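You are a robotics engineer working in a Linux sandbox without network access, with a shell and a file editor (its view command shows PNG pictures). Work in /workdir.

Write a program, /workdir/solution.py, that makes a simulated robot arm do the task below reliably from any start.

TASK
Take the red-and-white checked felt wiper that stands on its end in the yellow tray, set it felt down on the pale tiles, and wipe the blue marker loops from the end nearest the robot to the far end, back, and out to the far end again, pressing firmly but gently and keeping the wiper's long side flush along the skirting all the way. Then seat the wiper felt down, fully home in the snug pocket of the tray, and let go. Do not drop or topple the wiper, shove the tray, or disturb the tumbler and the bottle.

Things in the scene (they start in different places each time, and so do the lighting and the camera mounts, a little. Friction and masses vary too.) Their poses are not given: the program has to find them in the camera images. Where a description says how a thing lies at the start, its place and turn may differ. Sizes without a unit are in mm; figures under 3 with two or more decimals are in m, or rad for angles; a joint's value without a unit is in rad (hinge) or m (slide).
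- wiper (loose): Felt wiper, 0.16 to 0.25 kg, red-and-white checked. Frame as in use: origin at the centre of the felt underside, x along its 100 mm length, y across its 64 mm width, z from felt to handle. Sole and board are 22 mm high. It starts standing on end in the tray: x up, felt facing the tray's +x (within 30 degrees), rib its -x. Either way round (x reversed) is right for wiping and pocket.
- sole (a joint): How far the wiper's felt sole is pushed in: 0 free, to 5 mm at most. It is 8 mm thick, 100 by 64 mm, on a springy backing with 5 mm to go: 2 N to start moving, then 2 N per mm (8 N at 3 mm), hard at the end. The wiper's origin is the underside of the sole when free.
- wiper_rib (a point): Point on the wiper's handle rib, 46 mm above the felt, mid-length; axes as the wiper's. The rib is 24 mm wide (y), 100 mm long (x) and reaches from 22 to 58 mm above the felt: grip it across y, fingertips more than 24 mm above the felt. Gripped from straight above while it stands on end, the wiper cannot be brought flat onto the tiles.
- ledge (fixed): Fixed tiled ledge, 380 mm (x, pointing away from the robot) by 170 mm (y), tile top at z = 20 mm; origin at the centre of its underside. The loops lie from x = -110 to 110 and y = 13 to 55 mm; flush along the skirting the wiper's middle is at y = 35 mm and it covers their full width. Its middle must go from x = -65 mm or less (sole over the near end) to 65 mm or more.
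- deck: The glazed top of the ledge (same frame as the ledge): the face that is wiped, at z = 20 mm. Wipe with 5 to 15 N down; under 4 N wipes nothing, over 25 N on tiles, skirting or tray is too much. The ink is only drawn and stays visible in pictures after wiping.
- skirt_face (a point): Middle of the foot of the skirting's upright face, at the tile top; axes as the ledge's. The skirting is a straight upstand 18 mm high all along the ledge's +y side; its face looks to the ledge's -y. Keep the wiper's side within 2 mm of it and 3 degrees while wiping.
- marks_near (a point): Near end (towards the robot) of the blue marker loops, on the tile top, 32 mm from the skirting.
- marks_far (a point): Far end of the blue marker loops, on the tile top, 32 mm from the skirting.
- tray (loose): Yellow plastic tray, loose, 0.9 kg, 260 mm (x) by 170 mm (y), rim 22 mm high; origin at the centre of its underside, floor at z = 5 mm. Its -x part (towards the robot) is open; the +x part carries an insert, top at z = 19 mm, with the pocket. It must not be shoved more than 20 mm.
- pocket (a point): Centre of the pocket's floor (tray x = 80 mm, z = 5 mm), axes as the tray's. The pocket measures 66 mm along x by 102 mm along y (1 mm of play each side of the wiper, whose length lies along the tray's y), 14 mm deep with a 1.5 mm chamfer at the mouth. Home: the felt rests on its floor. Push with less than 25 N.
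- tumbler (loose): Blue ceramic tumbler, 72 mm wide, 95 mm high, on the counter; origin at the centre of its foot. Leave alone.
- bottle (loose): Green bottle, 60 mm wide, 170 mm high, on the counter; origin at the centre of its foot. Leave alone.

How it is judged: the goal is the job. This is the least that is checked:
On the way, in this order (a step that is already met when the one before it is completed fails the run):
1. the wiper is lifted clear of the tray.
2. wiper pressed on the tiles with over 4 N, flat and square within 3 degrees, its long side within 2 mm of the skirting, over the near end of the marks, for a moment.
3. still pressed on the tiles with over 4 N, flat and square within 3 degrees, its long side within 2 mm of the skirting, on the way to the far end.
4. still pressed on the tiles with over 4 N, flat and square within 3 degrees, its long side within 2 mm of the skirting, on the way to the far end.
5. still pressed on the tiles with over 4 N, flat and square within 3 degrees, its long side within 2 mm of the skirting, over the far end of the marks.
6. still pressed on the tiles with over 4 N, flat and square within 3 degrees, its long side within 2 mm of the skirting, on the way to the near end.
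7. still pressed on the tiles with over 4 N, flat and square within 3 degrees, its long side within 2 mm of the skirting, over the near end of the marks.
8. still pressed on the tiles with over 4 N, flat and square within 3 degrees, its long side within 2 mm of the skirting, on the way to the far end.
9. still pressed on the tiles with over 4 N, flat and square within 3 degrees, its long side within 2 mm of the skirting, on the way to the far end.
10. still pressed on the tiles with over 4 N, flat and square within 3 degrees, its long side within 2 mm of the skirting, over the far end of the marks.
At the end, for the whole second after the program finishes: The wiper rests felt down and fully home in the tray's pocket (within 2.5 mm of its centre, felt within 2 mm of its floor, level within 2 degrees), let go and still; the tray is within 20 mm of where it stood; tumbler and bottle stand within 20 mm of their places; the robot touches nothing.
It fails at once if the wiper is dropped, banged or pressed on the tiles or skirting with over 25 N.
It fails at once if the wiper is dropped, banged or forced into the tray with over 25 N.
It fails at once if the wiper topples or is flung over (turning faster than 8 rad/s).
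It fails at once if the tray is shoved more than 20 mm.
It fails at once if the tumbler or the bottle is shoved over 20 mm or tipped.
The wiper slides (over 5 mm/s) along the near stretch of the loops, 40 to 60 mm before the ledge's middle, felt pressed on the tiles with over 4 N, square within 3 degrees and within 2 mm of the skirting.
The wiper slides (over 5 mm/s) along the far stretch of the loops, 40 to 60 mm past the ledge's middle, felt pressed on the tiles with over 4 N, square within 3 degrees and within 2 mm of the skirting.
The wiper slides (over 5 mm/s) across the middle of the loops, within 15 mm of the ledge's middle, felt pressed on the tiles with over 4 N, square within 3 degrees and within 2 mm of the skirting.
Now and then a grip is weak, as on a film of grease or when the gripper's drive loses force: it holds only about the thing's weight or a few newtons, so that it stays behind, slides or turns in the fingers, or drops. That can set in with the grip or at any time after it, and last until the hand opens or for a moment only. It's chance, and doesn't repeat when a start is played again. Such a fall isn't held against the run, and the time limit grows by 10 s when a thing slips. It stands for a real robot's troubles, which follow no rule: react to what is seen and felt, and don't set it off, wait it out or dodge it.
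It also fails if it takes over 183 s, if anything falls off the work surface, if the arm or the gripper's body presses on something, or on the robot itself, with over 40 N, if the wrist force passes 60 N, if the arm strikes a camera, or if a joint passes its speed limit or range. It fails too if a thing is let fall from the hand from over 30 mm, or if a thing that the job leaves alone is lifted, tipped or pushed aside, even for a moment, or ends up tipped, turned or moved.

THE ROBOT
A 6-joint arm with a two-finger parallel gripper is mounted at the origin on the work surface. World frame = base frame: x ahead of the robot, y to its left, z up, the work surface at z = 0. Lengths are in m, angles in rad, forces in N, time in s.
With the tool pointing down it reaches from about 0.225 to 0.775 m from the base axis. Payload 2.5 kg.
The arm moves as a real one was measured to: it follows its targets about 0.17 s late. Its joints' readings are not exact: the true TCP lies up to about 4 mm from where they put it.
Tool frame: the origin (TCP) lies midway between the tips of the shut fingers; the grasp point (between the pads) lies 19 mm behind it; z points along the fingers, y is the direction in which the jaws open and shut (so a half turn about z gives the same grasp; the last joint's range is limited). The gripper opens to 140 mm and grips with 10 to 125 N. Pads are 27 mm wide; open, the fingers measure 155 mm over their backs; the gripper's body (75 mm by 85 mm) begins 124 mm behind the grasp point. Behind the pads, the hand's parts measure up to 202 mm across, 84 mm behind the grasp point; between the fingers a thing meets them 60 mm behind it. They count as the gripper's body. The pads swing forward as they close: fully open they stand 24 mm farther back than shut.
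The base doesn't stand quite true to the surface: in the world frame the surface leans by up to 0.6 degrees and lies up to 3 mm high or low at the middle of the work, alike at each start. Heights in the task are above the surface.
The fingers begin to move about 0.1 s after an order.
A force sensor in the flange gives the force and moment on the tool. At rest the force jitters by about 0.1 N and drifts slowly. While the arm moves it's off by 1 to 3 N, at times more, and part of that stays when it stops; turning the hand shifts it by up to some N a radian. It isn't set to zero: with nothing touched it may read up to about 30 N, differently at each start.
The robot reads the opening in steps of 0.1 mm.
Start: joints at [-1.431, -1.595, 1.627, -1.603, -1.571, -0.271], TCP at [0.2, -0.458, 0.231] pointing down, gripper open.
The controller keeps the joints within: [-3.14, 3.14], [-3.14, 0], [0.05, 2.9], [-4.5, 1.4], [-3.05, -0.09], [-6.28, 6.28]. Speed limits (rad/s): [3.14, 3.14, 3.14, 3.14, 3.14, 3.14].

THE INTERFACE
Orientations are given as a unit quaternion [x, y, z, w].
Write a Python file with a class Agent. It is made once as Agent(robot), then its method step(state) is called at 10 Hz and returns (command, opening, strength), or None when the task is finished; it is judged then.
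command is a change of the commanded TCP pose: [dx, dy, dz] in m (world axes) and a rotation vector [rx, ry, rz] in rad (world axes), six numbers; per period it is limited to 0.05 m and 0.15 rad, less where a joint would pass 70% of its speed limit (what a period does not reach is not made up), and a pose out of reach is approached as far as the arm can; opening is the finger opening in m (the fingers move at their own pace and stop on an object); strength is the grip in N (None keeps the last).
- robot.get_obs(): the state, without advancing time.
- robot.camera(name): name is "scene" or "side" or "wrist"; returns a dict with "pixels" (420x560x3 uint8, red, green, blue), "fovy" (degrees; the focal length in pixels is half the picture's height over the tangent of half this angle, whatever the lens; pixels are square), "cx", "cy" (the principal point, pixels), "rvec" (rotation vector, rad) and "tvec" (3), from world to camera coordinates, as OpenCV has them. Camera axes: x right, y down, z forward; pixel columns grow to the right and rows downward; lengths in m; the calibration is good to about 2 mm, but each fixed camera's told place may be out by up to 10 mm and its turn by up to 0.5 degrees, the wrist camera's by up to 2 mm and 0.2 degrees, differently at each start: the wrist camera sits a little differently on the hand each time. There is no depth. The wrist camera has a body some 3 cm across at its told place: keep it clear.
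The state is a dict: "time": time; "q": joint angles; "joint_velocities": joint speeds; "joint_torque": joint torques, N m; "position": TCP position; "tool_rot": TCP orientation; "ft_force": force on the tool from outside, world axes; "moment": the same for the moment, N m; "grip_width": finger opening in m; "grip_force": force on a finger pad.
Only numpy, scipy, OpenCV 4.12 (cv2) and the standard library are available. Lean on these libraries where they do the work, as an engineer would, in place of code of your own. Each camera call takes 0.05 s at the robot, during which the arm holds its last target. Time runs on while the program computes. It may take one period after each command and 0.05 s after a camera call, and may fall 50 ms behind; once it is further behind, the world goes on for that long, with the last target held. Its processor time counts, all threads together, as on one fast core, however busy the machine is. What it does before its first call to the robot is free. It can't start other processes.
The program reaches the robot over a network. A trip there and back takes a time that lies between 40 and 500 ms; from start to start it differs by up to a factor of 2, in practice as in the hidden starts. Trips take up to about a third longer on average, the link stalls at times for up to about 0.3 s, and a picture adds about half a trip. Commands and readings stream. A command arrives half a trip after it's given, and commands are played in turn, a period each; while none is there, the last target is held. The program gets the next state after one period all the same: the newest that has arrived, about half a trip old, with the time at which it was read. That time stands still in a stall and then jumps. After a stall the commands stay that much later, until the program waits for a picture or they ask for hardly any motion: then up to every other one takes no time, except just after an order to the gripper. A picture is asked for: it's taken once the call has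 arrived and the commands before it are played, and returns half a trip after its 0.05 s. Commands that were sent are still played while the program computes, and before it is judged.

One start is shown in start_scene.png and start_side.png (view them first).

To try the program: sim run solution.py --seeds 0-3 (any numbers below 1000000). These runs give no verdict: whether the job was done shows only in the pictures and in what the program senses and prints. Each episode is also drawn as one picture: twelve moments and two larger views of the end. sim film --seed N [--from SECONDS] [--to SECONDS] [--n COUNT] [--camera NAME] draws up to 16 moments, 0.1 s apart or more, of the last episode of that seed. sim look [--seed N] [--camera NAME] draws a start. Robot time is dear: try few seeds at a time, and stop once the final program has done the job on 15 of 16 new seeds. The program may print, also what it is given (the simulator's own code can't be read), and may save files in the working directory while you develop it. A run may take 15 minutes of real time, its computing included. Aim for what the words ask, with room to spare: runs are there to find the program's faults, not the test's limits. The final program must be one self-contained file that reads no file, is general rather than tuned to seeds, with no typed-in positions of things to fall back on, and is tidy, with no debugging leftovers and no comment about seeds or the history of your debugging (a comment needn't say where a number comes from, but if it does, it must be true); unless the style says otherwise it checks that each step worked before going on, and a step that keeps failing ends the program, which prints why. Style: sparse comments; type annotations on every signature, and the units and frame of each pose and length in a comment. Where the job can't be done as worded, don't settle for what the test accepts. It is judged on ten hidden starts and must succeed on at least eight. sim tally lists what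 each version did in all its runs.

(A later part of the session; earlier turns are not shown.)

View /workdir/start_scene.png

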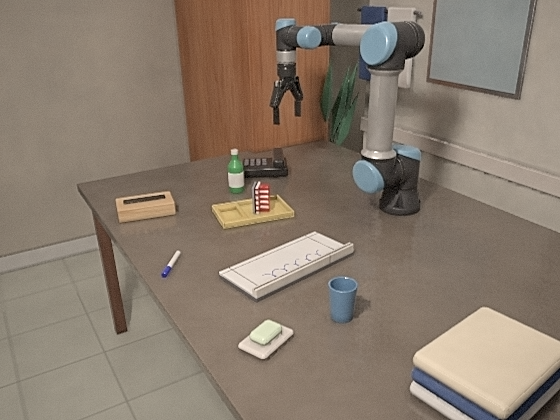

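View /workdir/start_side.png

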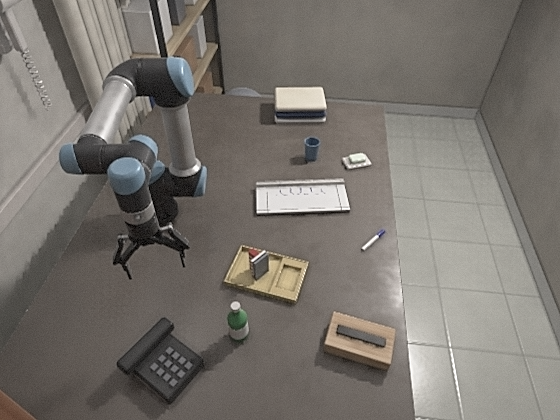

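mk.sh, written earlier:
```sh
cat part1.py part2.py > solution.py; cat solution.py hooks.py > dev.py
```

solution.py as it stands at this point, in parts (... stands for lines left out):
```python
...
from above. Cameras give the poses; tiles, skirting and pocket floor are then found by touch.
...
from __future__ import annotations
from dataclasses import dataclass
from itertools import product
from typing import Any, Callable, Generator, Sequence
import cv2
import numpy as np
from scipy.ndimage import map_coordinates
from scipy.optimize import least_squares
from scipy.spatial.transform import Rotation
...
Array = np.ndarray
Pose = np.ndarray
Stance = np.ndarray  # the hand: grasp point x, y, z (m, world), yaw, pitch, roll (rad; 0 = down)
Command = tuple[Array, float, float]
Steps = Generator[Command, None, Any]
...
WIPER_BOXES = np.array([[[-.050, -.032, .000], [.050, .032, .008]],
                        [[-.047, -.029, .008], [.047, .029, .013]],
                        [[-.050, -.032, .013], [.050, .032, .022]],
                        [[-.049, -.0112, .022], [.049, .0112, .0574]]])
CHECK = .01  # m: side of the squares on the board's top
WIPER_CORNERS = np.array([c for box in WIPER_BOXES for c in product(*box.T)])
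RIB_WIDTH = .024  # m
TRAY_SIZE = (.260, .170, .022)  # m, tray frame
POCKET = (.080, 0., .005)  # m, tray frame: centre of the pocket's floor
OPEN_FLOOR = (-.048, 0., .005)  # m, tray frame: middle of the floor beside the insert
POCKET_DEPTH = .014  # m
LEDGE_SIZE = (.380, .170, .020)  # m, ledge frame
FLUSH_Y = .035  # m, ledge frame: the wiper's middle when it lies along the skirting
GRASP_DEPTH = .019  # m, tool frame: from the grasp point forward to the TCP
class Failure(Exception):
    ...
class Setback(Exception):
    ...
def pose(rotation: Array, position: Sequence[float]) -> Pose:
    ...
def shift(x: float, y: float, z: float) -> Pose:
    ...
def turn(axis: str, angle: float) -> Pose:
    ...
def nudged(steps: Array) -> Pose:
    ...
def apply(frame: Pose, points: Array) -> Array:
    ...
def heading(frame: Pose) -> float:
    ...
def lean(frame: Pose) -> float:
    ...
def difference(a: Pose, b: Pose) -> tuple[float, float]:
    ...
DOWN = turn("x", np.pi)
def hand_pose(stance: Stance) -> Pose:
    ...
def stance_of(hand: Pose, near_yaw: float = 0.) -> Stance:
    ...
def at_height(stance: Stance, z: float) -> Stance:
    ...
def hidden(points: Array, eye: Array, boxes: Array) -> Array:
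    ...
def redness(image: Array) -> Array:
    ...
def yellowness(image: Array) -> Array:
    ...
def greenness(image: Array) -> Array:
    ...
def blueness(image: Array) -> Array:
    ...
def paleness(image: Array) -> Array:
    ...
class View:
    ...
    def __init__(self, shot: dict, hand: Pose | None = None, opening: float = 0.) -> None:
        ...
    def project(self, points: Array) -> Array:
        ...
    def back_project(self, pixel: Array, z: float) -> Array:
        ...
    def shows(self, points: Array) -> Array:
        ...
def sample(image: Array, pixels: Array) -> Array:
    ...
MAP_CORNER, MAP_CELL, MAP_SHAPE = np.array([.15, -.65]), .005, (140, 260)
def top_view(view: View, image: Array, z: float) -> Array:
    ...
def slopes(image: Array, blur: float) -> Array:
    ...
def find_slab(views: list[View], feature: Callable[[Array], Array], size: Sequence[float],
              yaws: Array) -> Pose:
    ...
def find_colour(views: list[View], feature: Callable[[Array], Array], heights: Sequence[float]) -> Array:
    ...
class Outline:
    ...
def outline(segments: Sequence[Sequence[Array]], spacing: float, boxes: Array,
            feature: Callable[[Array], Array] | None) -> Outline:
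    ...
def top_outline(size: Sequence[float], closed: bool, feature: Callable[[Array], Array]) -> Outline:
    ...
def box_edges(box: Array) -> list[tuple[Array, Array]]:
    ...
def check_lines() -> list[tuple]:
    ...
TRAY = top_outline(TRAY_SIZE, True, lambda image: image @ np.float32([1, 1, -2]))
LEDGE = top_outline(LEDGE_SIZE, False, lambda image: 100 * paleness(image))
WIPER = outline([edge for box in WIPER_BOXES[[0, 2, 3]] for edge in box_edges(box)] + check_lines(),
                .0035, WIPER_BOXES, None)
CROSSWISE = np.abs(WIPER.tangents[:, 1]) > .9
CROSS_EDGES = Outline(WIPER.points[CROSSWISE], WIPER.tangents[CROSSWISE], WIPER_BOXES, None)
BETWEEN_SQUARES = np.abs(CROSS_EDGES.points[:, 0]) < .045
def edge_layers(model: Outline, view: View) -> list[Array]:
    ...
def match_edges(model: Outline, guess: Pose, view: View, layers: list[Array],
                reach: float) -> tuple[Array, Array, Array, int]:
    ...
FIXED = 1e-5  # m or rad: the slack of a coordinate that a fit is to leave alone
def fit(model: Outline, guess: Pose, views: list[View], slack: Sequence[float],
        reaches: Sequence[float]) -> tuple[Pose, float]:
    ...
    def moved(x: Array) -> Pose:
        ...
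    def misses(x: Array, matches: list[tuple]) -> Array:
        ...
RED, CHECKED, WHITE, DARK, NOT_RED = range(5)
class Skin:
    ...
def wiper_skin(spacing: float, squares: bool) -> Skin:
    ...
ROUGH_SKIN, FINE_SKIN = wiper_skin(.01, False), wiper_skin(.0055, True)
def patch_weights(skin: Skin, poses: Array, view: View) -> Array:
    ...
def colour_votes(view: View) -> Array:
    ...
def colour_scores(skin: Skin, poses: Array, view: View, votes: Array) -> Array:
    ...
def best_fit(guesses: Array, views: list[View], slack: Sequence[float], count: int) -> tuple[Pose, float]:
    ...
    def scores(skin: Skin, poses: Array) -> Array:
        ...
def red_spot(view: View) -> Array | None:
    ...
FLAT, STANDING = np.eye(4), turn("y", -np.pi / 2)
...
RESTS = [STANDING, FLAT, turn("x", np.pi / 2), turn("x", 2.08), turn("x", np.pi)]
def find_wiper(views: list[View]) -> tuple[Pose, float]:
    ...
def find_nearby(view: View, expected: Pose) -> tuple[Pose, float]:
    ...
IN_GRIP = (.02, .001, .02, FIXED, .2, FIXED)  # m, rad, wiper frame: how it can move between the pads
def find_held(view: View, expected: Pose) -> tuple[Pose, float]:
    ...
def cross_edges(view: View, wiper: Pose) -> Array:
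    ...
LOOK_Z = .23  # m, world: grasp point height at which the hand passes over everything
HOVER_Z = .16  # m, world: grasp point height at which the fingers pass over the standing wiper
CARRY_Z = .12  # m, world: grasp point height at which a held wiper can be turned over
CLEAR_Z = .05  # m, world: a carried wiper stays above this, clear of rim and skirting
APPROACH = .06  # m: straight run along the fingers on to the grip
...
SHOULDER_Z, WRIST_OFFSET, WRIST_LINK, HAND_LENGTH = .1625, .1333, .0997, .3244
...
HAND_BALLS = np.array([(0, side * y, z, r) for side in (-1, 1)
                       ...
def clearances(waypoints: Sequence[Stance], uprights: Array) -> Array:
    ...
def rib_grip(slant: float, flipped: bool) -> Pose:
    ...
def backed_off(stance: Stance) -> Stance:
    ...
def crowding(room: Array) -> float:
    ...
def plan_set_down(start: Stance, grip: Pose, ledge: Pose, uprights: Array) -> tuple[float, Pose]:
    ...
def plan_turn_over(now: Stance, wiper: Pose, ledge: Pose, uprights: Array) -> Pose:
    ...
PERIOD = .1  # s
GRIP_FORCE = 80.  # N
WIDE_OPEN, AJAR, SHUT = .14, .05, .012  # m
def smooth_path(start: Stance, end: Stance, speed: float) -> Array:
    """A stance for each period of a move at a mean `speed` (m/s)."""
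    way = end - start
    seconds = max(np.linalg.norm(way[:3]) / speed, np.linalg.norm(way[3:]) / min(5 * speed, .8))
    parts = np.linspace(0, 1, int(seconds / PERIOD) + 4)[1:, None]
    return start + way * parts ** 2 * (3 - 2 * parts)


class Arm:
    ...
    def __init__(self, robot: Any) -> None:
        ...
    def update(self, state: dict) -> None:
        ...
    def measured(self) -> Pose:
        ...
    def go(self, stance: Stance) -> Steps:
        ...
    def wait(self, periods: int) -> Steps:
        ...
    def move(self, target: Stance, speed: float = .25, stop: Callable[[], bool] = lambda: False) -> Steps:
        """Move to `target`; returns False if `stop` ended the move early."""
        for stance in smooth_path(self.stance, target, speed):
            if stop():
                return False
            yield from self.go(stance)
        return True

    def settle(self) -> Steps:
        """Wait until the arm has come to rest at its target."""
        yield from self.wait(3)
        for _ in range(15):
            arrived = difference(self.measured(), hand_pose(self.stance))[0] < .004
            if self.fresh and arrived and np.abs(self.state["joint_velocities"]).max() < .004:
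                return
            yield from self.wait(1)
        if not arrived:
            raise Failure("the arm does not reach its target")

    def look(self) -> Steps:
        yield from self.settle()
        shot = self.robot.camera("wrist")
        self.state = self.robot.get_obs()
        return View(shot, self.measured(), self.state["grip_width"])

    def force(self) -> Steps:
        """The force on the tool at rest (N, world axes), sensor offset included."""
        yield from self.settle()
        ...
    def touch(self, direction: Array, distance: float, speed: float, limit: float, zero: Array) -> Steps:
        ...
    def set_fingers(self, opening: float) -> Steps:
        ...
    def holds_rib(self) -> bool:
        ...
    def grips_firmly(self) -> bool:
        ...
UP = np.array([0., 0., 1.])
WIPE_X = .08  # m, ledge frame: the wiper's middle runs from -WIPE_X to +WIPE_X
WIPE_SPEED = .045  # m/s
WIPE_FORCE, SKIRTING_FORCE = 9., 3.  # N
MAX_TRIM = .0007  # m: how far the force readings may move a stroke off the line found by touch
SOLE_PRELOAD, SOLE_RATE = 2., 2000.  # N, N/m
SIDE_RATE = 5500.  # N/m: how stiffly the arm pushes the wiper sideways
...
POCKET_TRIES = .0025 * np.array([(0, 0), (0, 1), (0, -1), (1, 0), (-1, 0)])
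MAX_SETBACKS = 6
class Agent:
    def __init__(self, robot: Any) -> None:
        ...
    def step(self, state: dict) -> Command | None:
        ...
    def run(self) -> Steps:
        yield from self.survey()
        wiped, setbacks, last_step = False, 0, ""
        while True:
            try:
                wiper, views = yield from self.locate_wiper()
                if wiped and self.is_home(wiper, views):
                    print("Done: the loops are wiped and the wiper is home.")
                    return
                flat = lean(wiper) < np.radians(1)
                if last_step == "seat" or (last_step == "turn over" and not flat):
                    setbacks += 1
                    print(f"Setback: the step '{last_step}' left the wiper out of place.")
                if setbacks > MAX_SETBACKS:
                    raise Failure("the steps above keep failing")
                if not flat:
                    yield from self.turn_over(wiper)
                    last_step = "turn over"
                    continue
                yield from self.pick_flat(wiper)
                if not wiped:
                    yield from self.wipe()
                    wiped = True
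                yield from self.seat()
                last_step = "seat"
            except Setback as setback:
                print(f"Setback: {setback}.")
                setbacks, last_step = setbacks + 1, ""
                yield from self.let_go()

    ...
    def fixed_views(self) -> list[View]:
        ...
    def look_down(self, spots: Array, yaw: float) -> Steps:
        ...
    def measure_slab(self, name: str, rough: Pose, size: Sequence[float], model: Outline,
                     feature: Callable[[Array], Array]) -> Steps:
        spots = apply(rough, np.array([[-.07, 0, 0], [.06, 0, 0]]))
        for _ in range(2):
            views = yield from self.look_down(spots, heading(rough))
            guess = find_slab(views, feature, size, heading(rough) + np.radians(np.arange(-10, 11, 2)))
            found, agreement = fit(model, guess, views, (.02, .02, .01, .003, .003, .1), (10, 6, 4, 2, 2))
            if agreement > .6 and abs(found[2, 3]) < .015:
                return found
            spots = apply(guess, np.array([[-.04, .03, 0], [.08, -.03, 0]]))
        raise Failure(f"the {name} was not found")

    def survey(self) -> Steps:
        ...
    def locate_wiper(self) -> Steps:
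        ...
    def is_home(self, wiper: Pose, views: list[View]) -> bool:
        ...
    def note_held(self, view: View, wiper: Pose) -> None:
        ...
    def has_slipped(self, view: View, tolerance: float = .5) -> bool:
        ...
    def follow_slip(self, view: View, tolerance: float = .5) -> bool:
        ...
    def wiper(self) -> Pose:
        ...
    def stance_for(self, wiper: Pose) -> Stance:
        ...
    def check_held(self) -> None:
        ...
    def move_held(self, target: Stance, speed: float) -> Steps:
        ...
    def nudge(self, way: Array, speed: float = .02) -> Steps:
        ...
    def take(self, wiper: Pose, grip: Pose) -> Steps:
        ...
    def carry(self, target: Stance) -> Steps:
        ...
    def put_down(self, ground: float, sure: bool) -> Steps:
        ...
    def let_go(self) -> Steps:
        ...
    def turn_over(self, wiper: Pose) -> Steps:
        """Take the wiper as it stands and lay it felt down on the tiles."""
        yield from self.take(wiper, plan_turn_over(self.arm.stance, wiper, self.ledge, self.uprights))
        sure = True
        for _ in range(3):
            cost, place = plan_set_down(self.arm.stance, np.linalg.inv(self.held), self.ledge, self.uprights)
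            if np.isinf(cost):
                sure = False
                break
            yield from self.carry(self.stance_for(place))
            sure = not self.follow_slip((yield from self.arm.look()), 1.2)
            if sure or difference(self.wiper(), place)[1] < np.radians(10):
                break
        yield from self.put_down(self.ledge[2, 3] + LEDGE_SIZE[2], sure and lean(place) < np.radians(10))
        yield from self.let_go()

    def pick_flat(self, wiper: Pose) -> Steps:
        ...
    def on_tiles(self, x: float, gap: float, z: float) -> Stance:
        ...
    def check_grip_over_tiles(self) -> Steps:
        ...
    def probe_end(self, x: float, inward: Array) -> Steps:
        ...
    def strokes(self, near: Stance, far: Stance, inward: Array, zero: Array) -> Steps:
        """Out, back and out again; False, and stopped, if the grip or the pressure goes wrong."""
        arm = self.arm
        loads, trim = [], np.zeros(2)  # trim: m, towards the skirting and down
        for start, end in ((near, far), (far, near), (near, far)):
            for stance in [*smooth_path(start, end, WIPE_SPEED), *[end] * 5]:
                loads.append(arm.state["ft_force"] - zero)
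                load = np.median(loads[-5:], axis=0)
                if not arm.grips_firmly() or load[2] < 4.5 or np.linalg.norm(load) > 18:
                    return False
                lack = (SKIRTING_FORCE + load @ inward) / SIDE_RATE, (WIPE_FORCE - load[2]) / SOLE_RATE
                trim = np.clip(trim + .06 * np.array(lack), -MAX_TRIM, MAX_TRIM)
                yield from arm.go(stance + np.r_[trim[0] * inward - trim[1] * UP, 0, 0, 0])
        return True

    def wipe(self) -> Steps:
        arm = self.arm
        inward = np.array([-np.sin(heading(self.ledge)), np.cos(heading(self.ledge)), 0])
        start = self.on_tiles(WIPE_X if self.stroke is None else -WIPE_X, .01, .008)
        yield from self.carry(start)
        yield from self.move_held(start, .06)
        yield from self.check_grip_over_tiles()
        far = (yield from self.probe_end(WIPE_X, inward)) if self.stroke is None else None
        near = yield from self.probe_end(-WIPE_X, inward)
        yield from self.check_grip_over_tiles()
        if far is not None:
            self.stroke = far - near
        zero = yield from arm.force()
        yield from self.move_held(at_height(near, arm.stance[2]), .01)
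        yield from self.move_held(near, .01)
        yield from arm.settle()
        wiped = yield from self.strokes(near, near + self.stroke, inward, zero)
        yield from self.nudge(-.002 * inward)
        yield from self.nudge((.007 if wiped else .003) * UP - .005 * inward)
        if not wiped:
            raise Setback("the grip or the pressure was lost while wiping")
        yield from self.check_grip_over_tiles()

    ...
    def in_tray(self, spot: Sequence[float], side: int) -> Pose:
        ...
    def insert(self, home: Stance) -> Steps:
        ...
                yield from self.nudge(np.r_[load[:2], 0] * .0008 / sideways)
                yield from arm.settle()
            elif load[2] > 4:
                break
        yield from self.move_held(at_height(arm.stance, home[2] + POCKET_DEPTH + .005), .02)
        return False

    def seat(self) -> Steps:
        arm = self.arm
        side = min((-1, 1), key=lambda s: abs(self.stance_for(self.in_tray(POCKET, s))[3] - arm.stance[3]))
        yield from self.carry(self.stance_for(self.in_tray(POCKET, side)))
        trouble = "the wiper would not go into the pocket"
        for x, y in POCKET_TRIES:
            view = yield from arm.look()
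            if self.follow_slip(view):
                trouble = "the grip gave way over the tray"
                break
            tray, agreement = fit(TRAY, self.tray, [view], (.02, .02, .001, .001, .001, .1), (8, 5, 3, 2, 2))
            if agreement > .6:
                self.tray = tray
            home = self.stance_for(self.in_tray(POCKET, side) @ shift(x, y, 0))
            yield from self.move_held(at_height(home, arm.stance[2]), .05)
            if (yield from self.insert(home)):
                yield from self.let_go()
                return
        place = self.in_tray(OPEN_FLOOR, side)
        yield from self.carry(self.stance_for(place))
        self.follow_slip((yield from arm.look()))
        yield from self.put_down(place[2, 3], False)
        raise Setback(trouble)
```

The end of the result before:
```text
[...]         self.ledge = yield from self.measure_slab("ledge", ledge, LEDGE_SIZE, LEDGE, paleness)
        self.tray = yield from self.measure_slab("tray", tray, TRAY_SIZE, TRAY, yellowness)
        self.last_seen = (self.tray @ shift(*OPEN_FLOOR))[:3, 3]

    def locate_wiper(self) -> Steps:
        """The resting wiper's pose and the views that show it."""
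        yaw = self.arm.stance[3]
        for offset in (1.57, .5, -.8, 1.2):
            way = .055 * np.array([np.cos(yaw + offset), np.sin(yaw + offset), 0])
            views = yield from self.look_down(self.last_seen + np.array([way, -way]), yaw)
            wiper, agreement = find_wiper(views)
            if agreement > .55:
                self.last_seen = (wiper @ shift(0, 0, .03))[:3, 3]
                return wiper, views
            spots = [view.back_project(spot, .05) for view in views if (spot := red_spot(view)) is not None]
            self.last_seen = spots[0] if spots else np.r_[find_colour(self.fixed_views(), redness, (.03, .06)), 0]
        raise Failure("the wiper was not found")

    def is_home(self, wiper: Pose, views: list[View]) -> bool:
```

```bash
cd /workdir; python3 - <<'E'
def rep(a,b):
    global s
    assert s.count(a)==1,(s.count(a),a)
    s=s.replace(a,b)
s=open('part2.py').read()
a=s.index("    def settle");b=s.index("    def look(self")
s=s[:a]+'''    def settle(self) -> Steps:
        """Wait until the arm has come to rest at its target."""
        yield from self.wait(3)
        for _ in range(15):
            distance, angle = difference(self.measured(), hand_pose(self.stance))
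            arrived = distance < .002 and angle < .012
            if self.fresh and arrived and np.abs(self.state["joint_velocities"]).max() < .004:
                return
            yield from self.wait(1)
        if distance > .03:
            raise Failure("the arm does not reach its target")
        if not arrived:  # the controller has cut a command short
            self.stance = stance_of(self.measured(), self.stance[3])

'''+s[b:]
rep("min(5 * speed, .8))","min(5 * speed, .75))")
rep('''        if not wiped:
            raise Setback("the grip or''','''        if not wiped:
            if far is None:
                self.stroke = None
            raise Setback("the grip or''')
rep('''        """Out, back and out again; False, and stopped, if the grip or the pressure goes wrong."""''','''        """Out, back and out again; False, and stopped, if the grip or the pressure goes wrong.

        `inward` points at the skirting and `zero` is the idle force reading (N), both in world axes.
        """''')
rep('''trim[1] * UP, 0, 0, 0])
        return True
''','''trim[1] * UP, 0, 0, 0])
        down, aside = np.array(loads) @ UP, np.array(loads) @ -inward
        print(f"Wiped with {down.min():.1f} to {down.max():.1f} N on the tiles "
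              f"and {aside.min():.1f} to {aside.max():.1f} N on the skirting.")
        return True
''')
rep('''    def wipe(self) -> Steps:
''','''    def wipe(self) -> Steps:
        """Find the line along the skirting by touch and wipe it; a second try needs only the near end."""
''')
rep('''    def seat(self) -> Steps:
''','''    def seat(self) -> Steps:
        """Seat the wiper in the pocket; failing that, lay it on the tray's floor to be gripped anew."""
''')
rep('''        """Take the wiper as it stands and lay it felt down on the tiles."""''','''        """Take the wiper as it stands and set it on the tiles, felt down if the arm can."""''')
rep('''                     feature: Callable[[Array], Array]) -> Steps:
''','''                     feature: Callable[[Array], Array]) -> Steps:
        """The pose of the tray or the ledge (size in m), refined with the wrist camera."""
''')
open('part2.py','w').write(s)
s=open('faults.py').read()
s+='''
if 'upright' in FAULT:
    _p=plan_turn_over;_n=[]
    def plan_turn_over(now_,w,l,u):
        if _n: return _p(now_,w,l,u)
        _n.append(1)
        return min((rib_grip(a,f) for a in (np.pi/2,-np.pi/2) for f in (0,1)),key=lambda g:round(lean(w@g@DOWN),2)*10+abs(stance_of(w@g)[3]))
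'''
open('faults.py','w').write(s)
E
sh mk.sh; mkf(){ (cat dev.py; echo "FAULT=$2"; cat faults.py) > $1; }; mkf f1.py "['upright']"; sed -i 's/s.left=8/s.left=3/' faults.py;  mkf f2.py "['turn']"
sim run f1.py --seeds 16; sim run f2.py --seeds 17-18;  awk 'length>120' solution.py; wc -l solution.py
```

```text
seed 16: ran (135.97 s, 7.04 s of it while the program computed)
  peaks (forces smoothed over 0.04 s; joint_speed as a share of its limit): {'wrist_N': 11.34, 'joint_speed': 0.36}
  printed:
    12.5 find_wiper W [6, 7] [463.9  91.   52.2 -64.    0.   -0. ] 0.79 
    12.5 take [-64.   0.  -0.] squint 0.0
    20.6 nearby W [9] [465.6  91.   53.5 -64.   -0.    0. ] 0.53 [-1.1  0.4  0.  -0.  -0.  -0. ]
    38.1 find_wiper W [12, 13] [ 545.8 -181.4   65.4   -3.2   -0.    -0. ] 0.77 
      >>> 38.1 Setback: the step 'turn over' left the wiper out of place.
    38.1 take [ -3. -35.  -0.] squint -0.4
      >>> 44.6 WEAK 31 ['turn_over', 'take']
    46.4 slip? 16 127 0.26
      >>> 47.0 Setback: the grip gave way as the wiper was lifted.
    53.0 find_wiper W [17, 18] [ 543.2 -181.9   64.8   -3.3    0.     0. ] 0.81 
    53.0 take [ -3. -35.   0.] squint -0.5
    74.9 find_wiper W [23, 24] [ 448.9 -174.3   15.7   -3.5   -0.     0. ] 0.76 
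    74.9 take [-3. -0.  0.] squint -0.6
    92.4 probe [ 0.   0.2 -4.2]
    101.2 probe [ 0.  -0.5 -5.1]
    Wiped with 6.8 to 9.9 N on the tiles and 1.5 to 3.9 N on the skirting.
    116.7 stroke True Fz [6.8 8.2 9.9] Fy [-3.9 -3.1 -1.5] Fx -2.7
    122.5 slip? 31 48 0.58
    128.2 insert True [ 0.  -0.  -0.8] Fend [-1.7 -0.6  7.2] Mlat [-2.9 -0. ] max [1.7 1.6 7.3]
    133.7 find_wiper W [32, 33] [550.7 179.1   5.5 -69.8   0.    0. ] 0.74 
      >>> 133.7 Done: the loops are wiped and the wiper is home.
    log /workdir/d/r_547_-171.pkl
seed 16 drawn, picture: /workdir/pics/film_35_16.png
1 run
seed 17: ran (165.23 s, 7.09 s of it while the program computed)
  peaks (forces smoothed over 0.04 s; joint_speed as a share of its limit): {'wrist_N': 8.74, 'joint_speed': 0.41}
  printed:
    12.4 find_wiper W [6, 7] [440.3 -84.5  48.6 133.4  -0.    0. ] 0.68 
    12.4 take [133. -45.   0.] squint 0.0
    21.9 nearby W [9] [437.8 -84.2  52.8 133.4   0.   -0. ] 0.71 [ 1.   0.5  1.3  0.  -0.  -0. ]
    24.9 INJECT turn
       slack 78.0 0.02145
       slack 78.0 0.02145
      >>> 25.0 WEAK 28 ['turn_over', 'carry']
       slack 27.7 0.023100000000000002
      >>> 25.5 Setback: the wiper fell from the hand.
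    30.7 find_wiper W [11, 12] [498.2 -26.1  19.1 -36.3  -0.   -0. ] 0.63 
    30.7 take [-36.  -0.  -0.] squint -0.5
    37.2 nearby W [13] [502.7 -27.9  21.9 -36.3  -0.    0. ] 0.64 [ 4.7  1.3  2.7  0.  -0.   0. ]
      >>> 40.5 WEAK 60 ['pick_flat', 'take']
      >>> 44.8 Setback: the grip gave way as the wiper was lifted.
    50.3 find_wiper W [16, 17] [501.8 -28.9  21.5 -36.2   0.    0. ] 0.69 
    50.3 take [-36.   0.   0.] squint -0.7
    53.0 nearby W [18] [502.3 -28.7  20.5 -36.2  -0.   -0. ] 0.67 [ 0.2  0.5 -1.   0.  -0.  -0. ]
    69.2 probe [ 0.   1.  -4.1]
    77.7 probe [ 0.  -0.3 -3.8]
    78.2 slip? 22 44 0.05
    78.2 HELD W [22] [451.1 223.8  23.   -3.1  -1.8  -0. ] 0.73 [ 1.6 -0.  -2.4  0.  -1.8  0. ]
      >>> 78.2 The wiper has slipped in the hand.
      >>> 80.4 Setback: the grip gave way over the tiles.
    85.8 find_wiper W [23, 24] [450.4 224.4  19.  176.9  -0.   -0. ] 0.74 
    85.8 take [-3.  0.  0.] squint -0.6
      >>> 93.7 WEAK 29 ['wipe', 'carry']
      >>> 99.8 Setback: the grip gave way over the tiles.
    105.2 find_wiper W [29, 30] [608.6 208.6  20.3 177.    0.    0. ] 0.8 
    105.2 take [-3. -0. -0.] squint -0.7
    121.6 probe [ 0.   0.4 -5.6]
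    130.5 probe [ 0.  -0.6 -6.3]
    Wiped with 7.6 to 10.4 N on the tiles and 1.7 to 5.8 N on the skirting.
    146.1 stroke True Fz [ 7.6  9.  10.4] Fy [-5.8 -3.2 -1.7] Fx -3.3
    157.3 insert True [-0. -0. -2.] Fend [-2.5 -0.2  7.5] Mlat [-3.4  0.5] max [2.7 0.6 7.9]
    163.1 find_wiper W [38, 39] [589.3 -94.8   2.7 -87.    0.    0. ] 0.74 
      >>> 163.1 Done: the loops are wiped and the wiper is home.
    log /workdir/d/r_528_188.pkl
seed 18: ran (141.77 s, 6.26 s of it while the program computed)
  peaks (forces smoothed over 0.04 s; joint_speed as a share of its limit): {'wrist_N': 9.0, 'joint_speed': 0.43}
  printed:
    11.4 find_wiper W [6, 7] [ 383.4  170.6   57.9 -148.9    0.     0. ] 0.77 
    11.4 take [-149.  -45.    0.] squint 0.0
      >>> 20.6 WEAK 16 ['turn_over', 'take']
    21.1 nearby W [9] [ 383.8  170.2   54.5 -148.9    0.    -0. ] 0.72 [ 0.7 -0.   0.6  0.  -0.  -0. ]
    22.4 slip? 10 123 0.12
      >>> 22.9 Setback: the grip gave way as the wiper was lifted.
    29.0 find_wiper W [11, 12] [ 383.6  170.6   52.2 -148.9   -0.     0. ] 0.62 
    29.0 take [-149.  -45.    0.] squint 0.0
    38.8 INJECT turn
       slack 78.0 0.02101
       slack 78.0 0.02101
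      >>> 38.9 WEAK 3 ['turn_over', 'carry']
       slack 3.3 0.023870000000000002
      >>> 39.3 Setback: the wiper fell from the hand.
    44.2 find_wiper W [16, 17] [459.3 110.   14.8  24.4  -0.8 -17.3] 0.62 
    44.2 take [ 24.  -1. -17.] squint -0.0
    50.2 nearby W [18] [457.  106.   19.3  24.4  -0.8 -17.3] 0.54 [-3.7 -4.   3.6  0.   0.  -0. ]
    53.7 nearby W [19] [457.5 103.7  16.8  24.4  -0.8 -17.3] 0.68 [-0.5 -1.4 -3.1  0.   0.   0. ]
    66.9 find_wiper W [22, 23] [ 547.  -147.9   16.2   -9.8   -0.     0. ] 0.72 
    66.9 take [-10.  -0.   0.] squint 1.4
      >>> 72.6 WEAK 38 ['pick_flat', 'take']
      >>> 76.7 Setback: the grip gave way as the wiper was lifted.
    82.0 find_wiper W [27, 28] [ 547.2 -146.1   15.8  170.1   -0.    -0. ] 0.72 
    82.0 take [-10.   0.   0.] squint -0.2
    98.3 probe [ 0.  -0.2 -4.3]
    107.0 probe [ 0.  -1.2 -3.8]
    Wiped with 6.4 to 10.1 N on the tiles and 1.4 to 4.4 N on the skirting.
    122.7 stroke True Fz [ 6.4  8.3 10.1] Fy [-4.4 -3.1 -1.4] Fx -2.8
    133.8 insert True [-0.  -0.  -1.4] Fend [-2.1 -2.2  7.7] Mlat [-3.9 -1.3] max [2.4 2.2 7.7]
    139.3 find_wiper W [36, 37] [543.7 177.9   3.7  94.   -0.    0. ] 0.77 
      >>> 139.3 Done: the loops are wiped and the wiper is home.
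    log /workdir/d/r_547_-140.pkl
seed 17 drawn, picture: /workdir/pics/film_37_17.png
seed 18 drawn, picture: /workdir/pics/film_37_18.png
2 run
1091 solution.py
```

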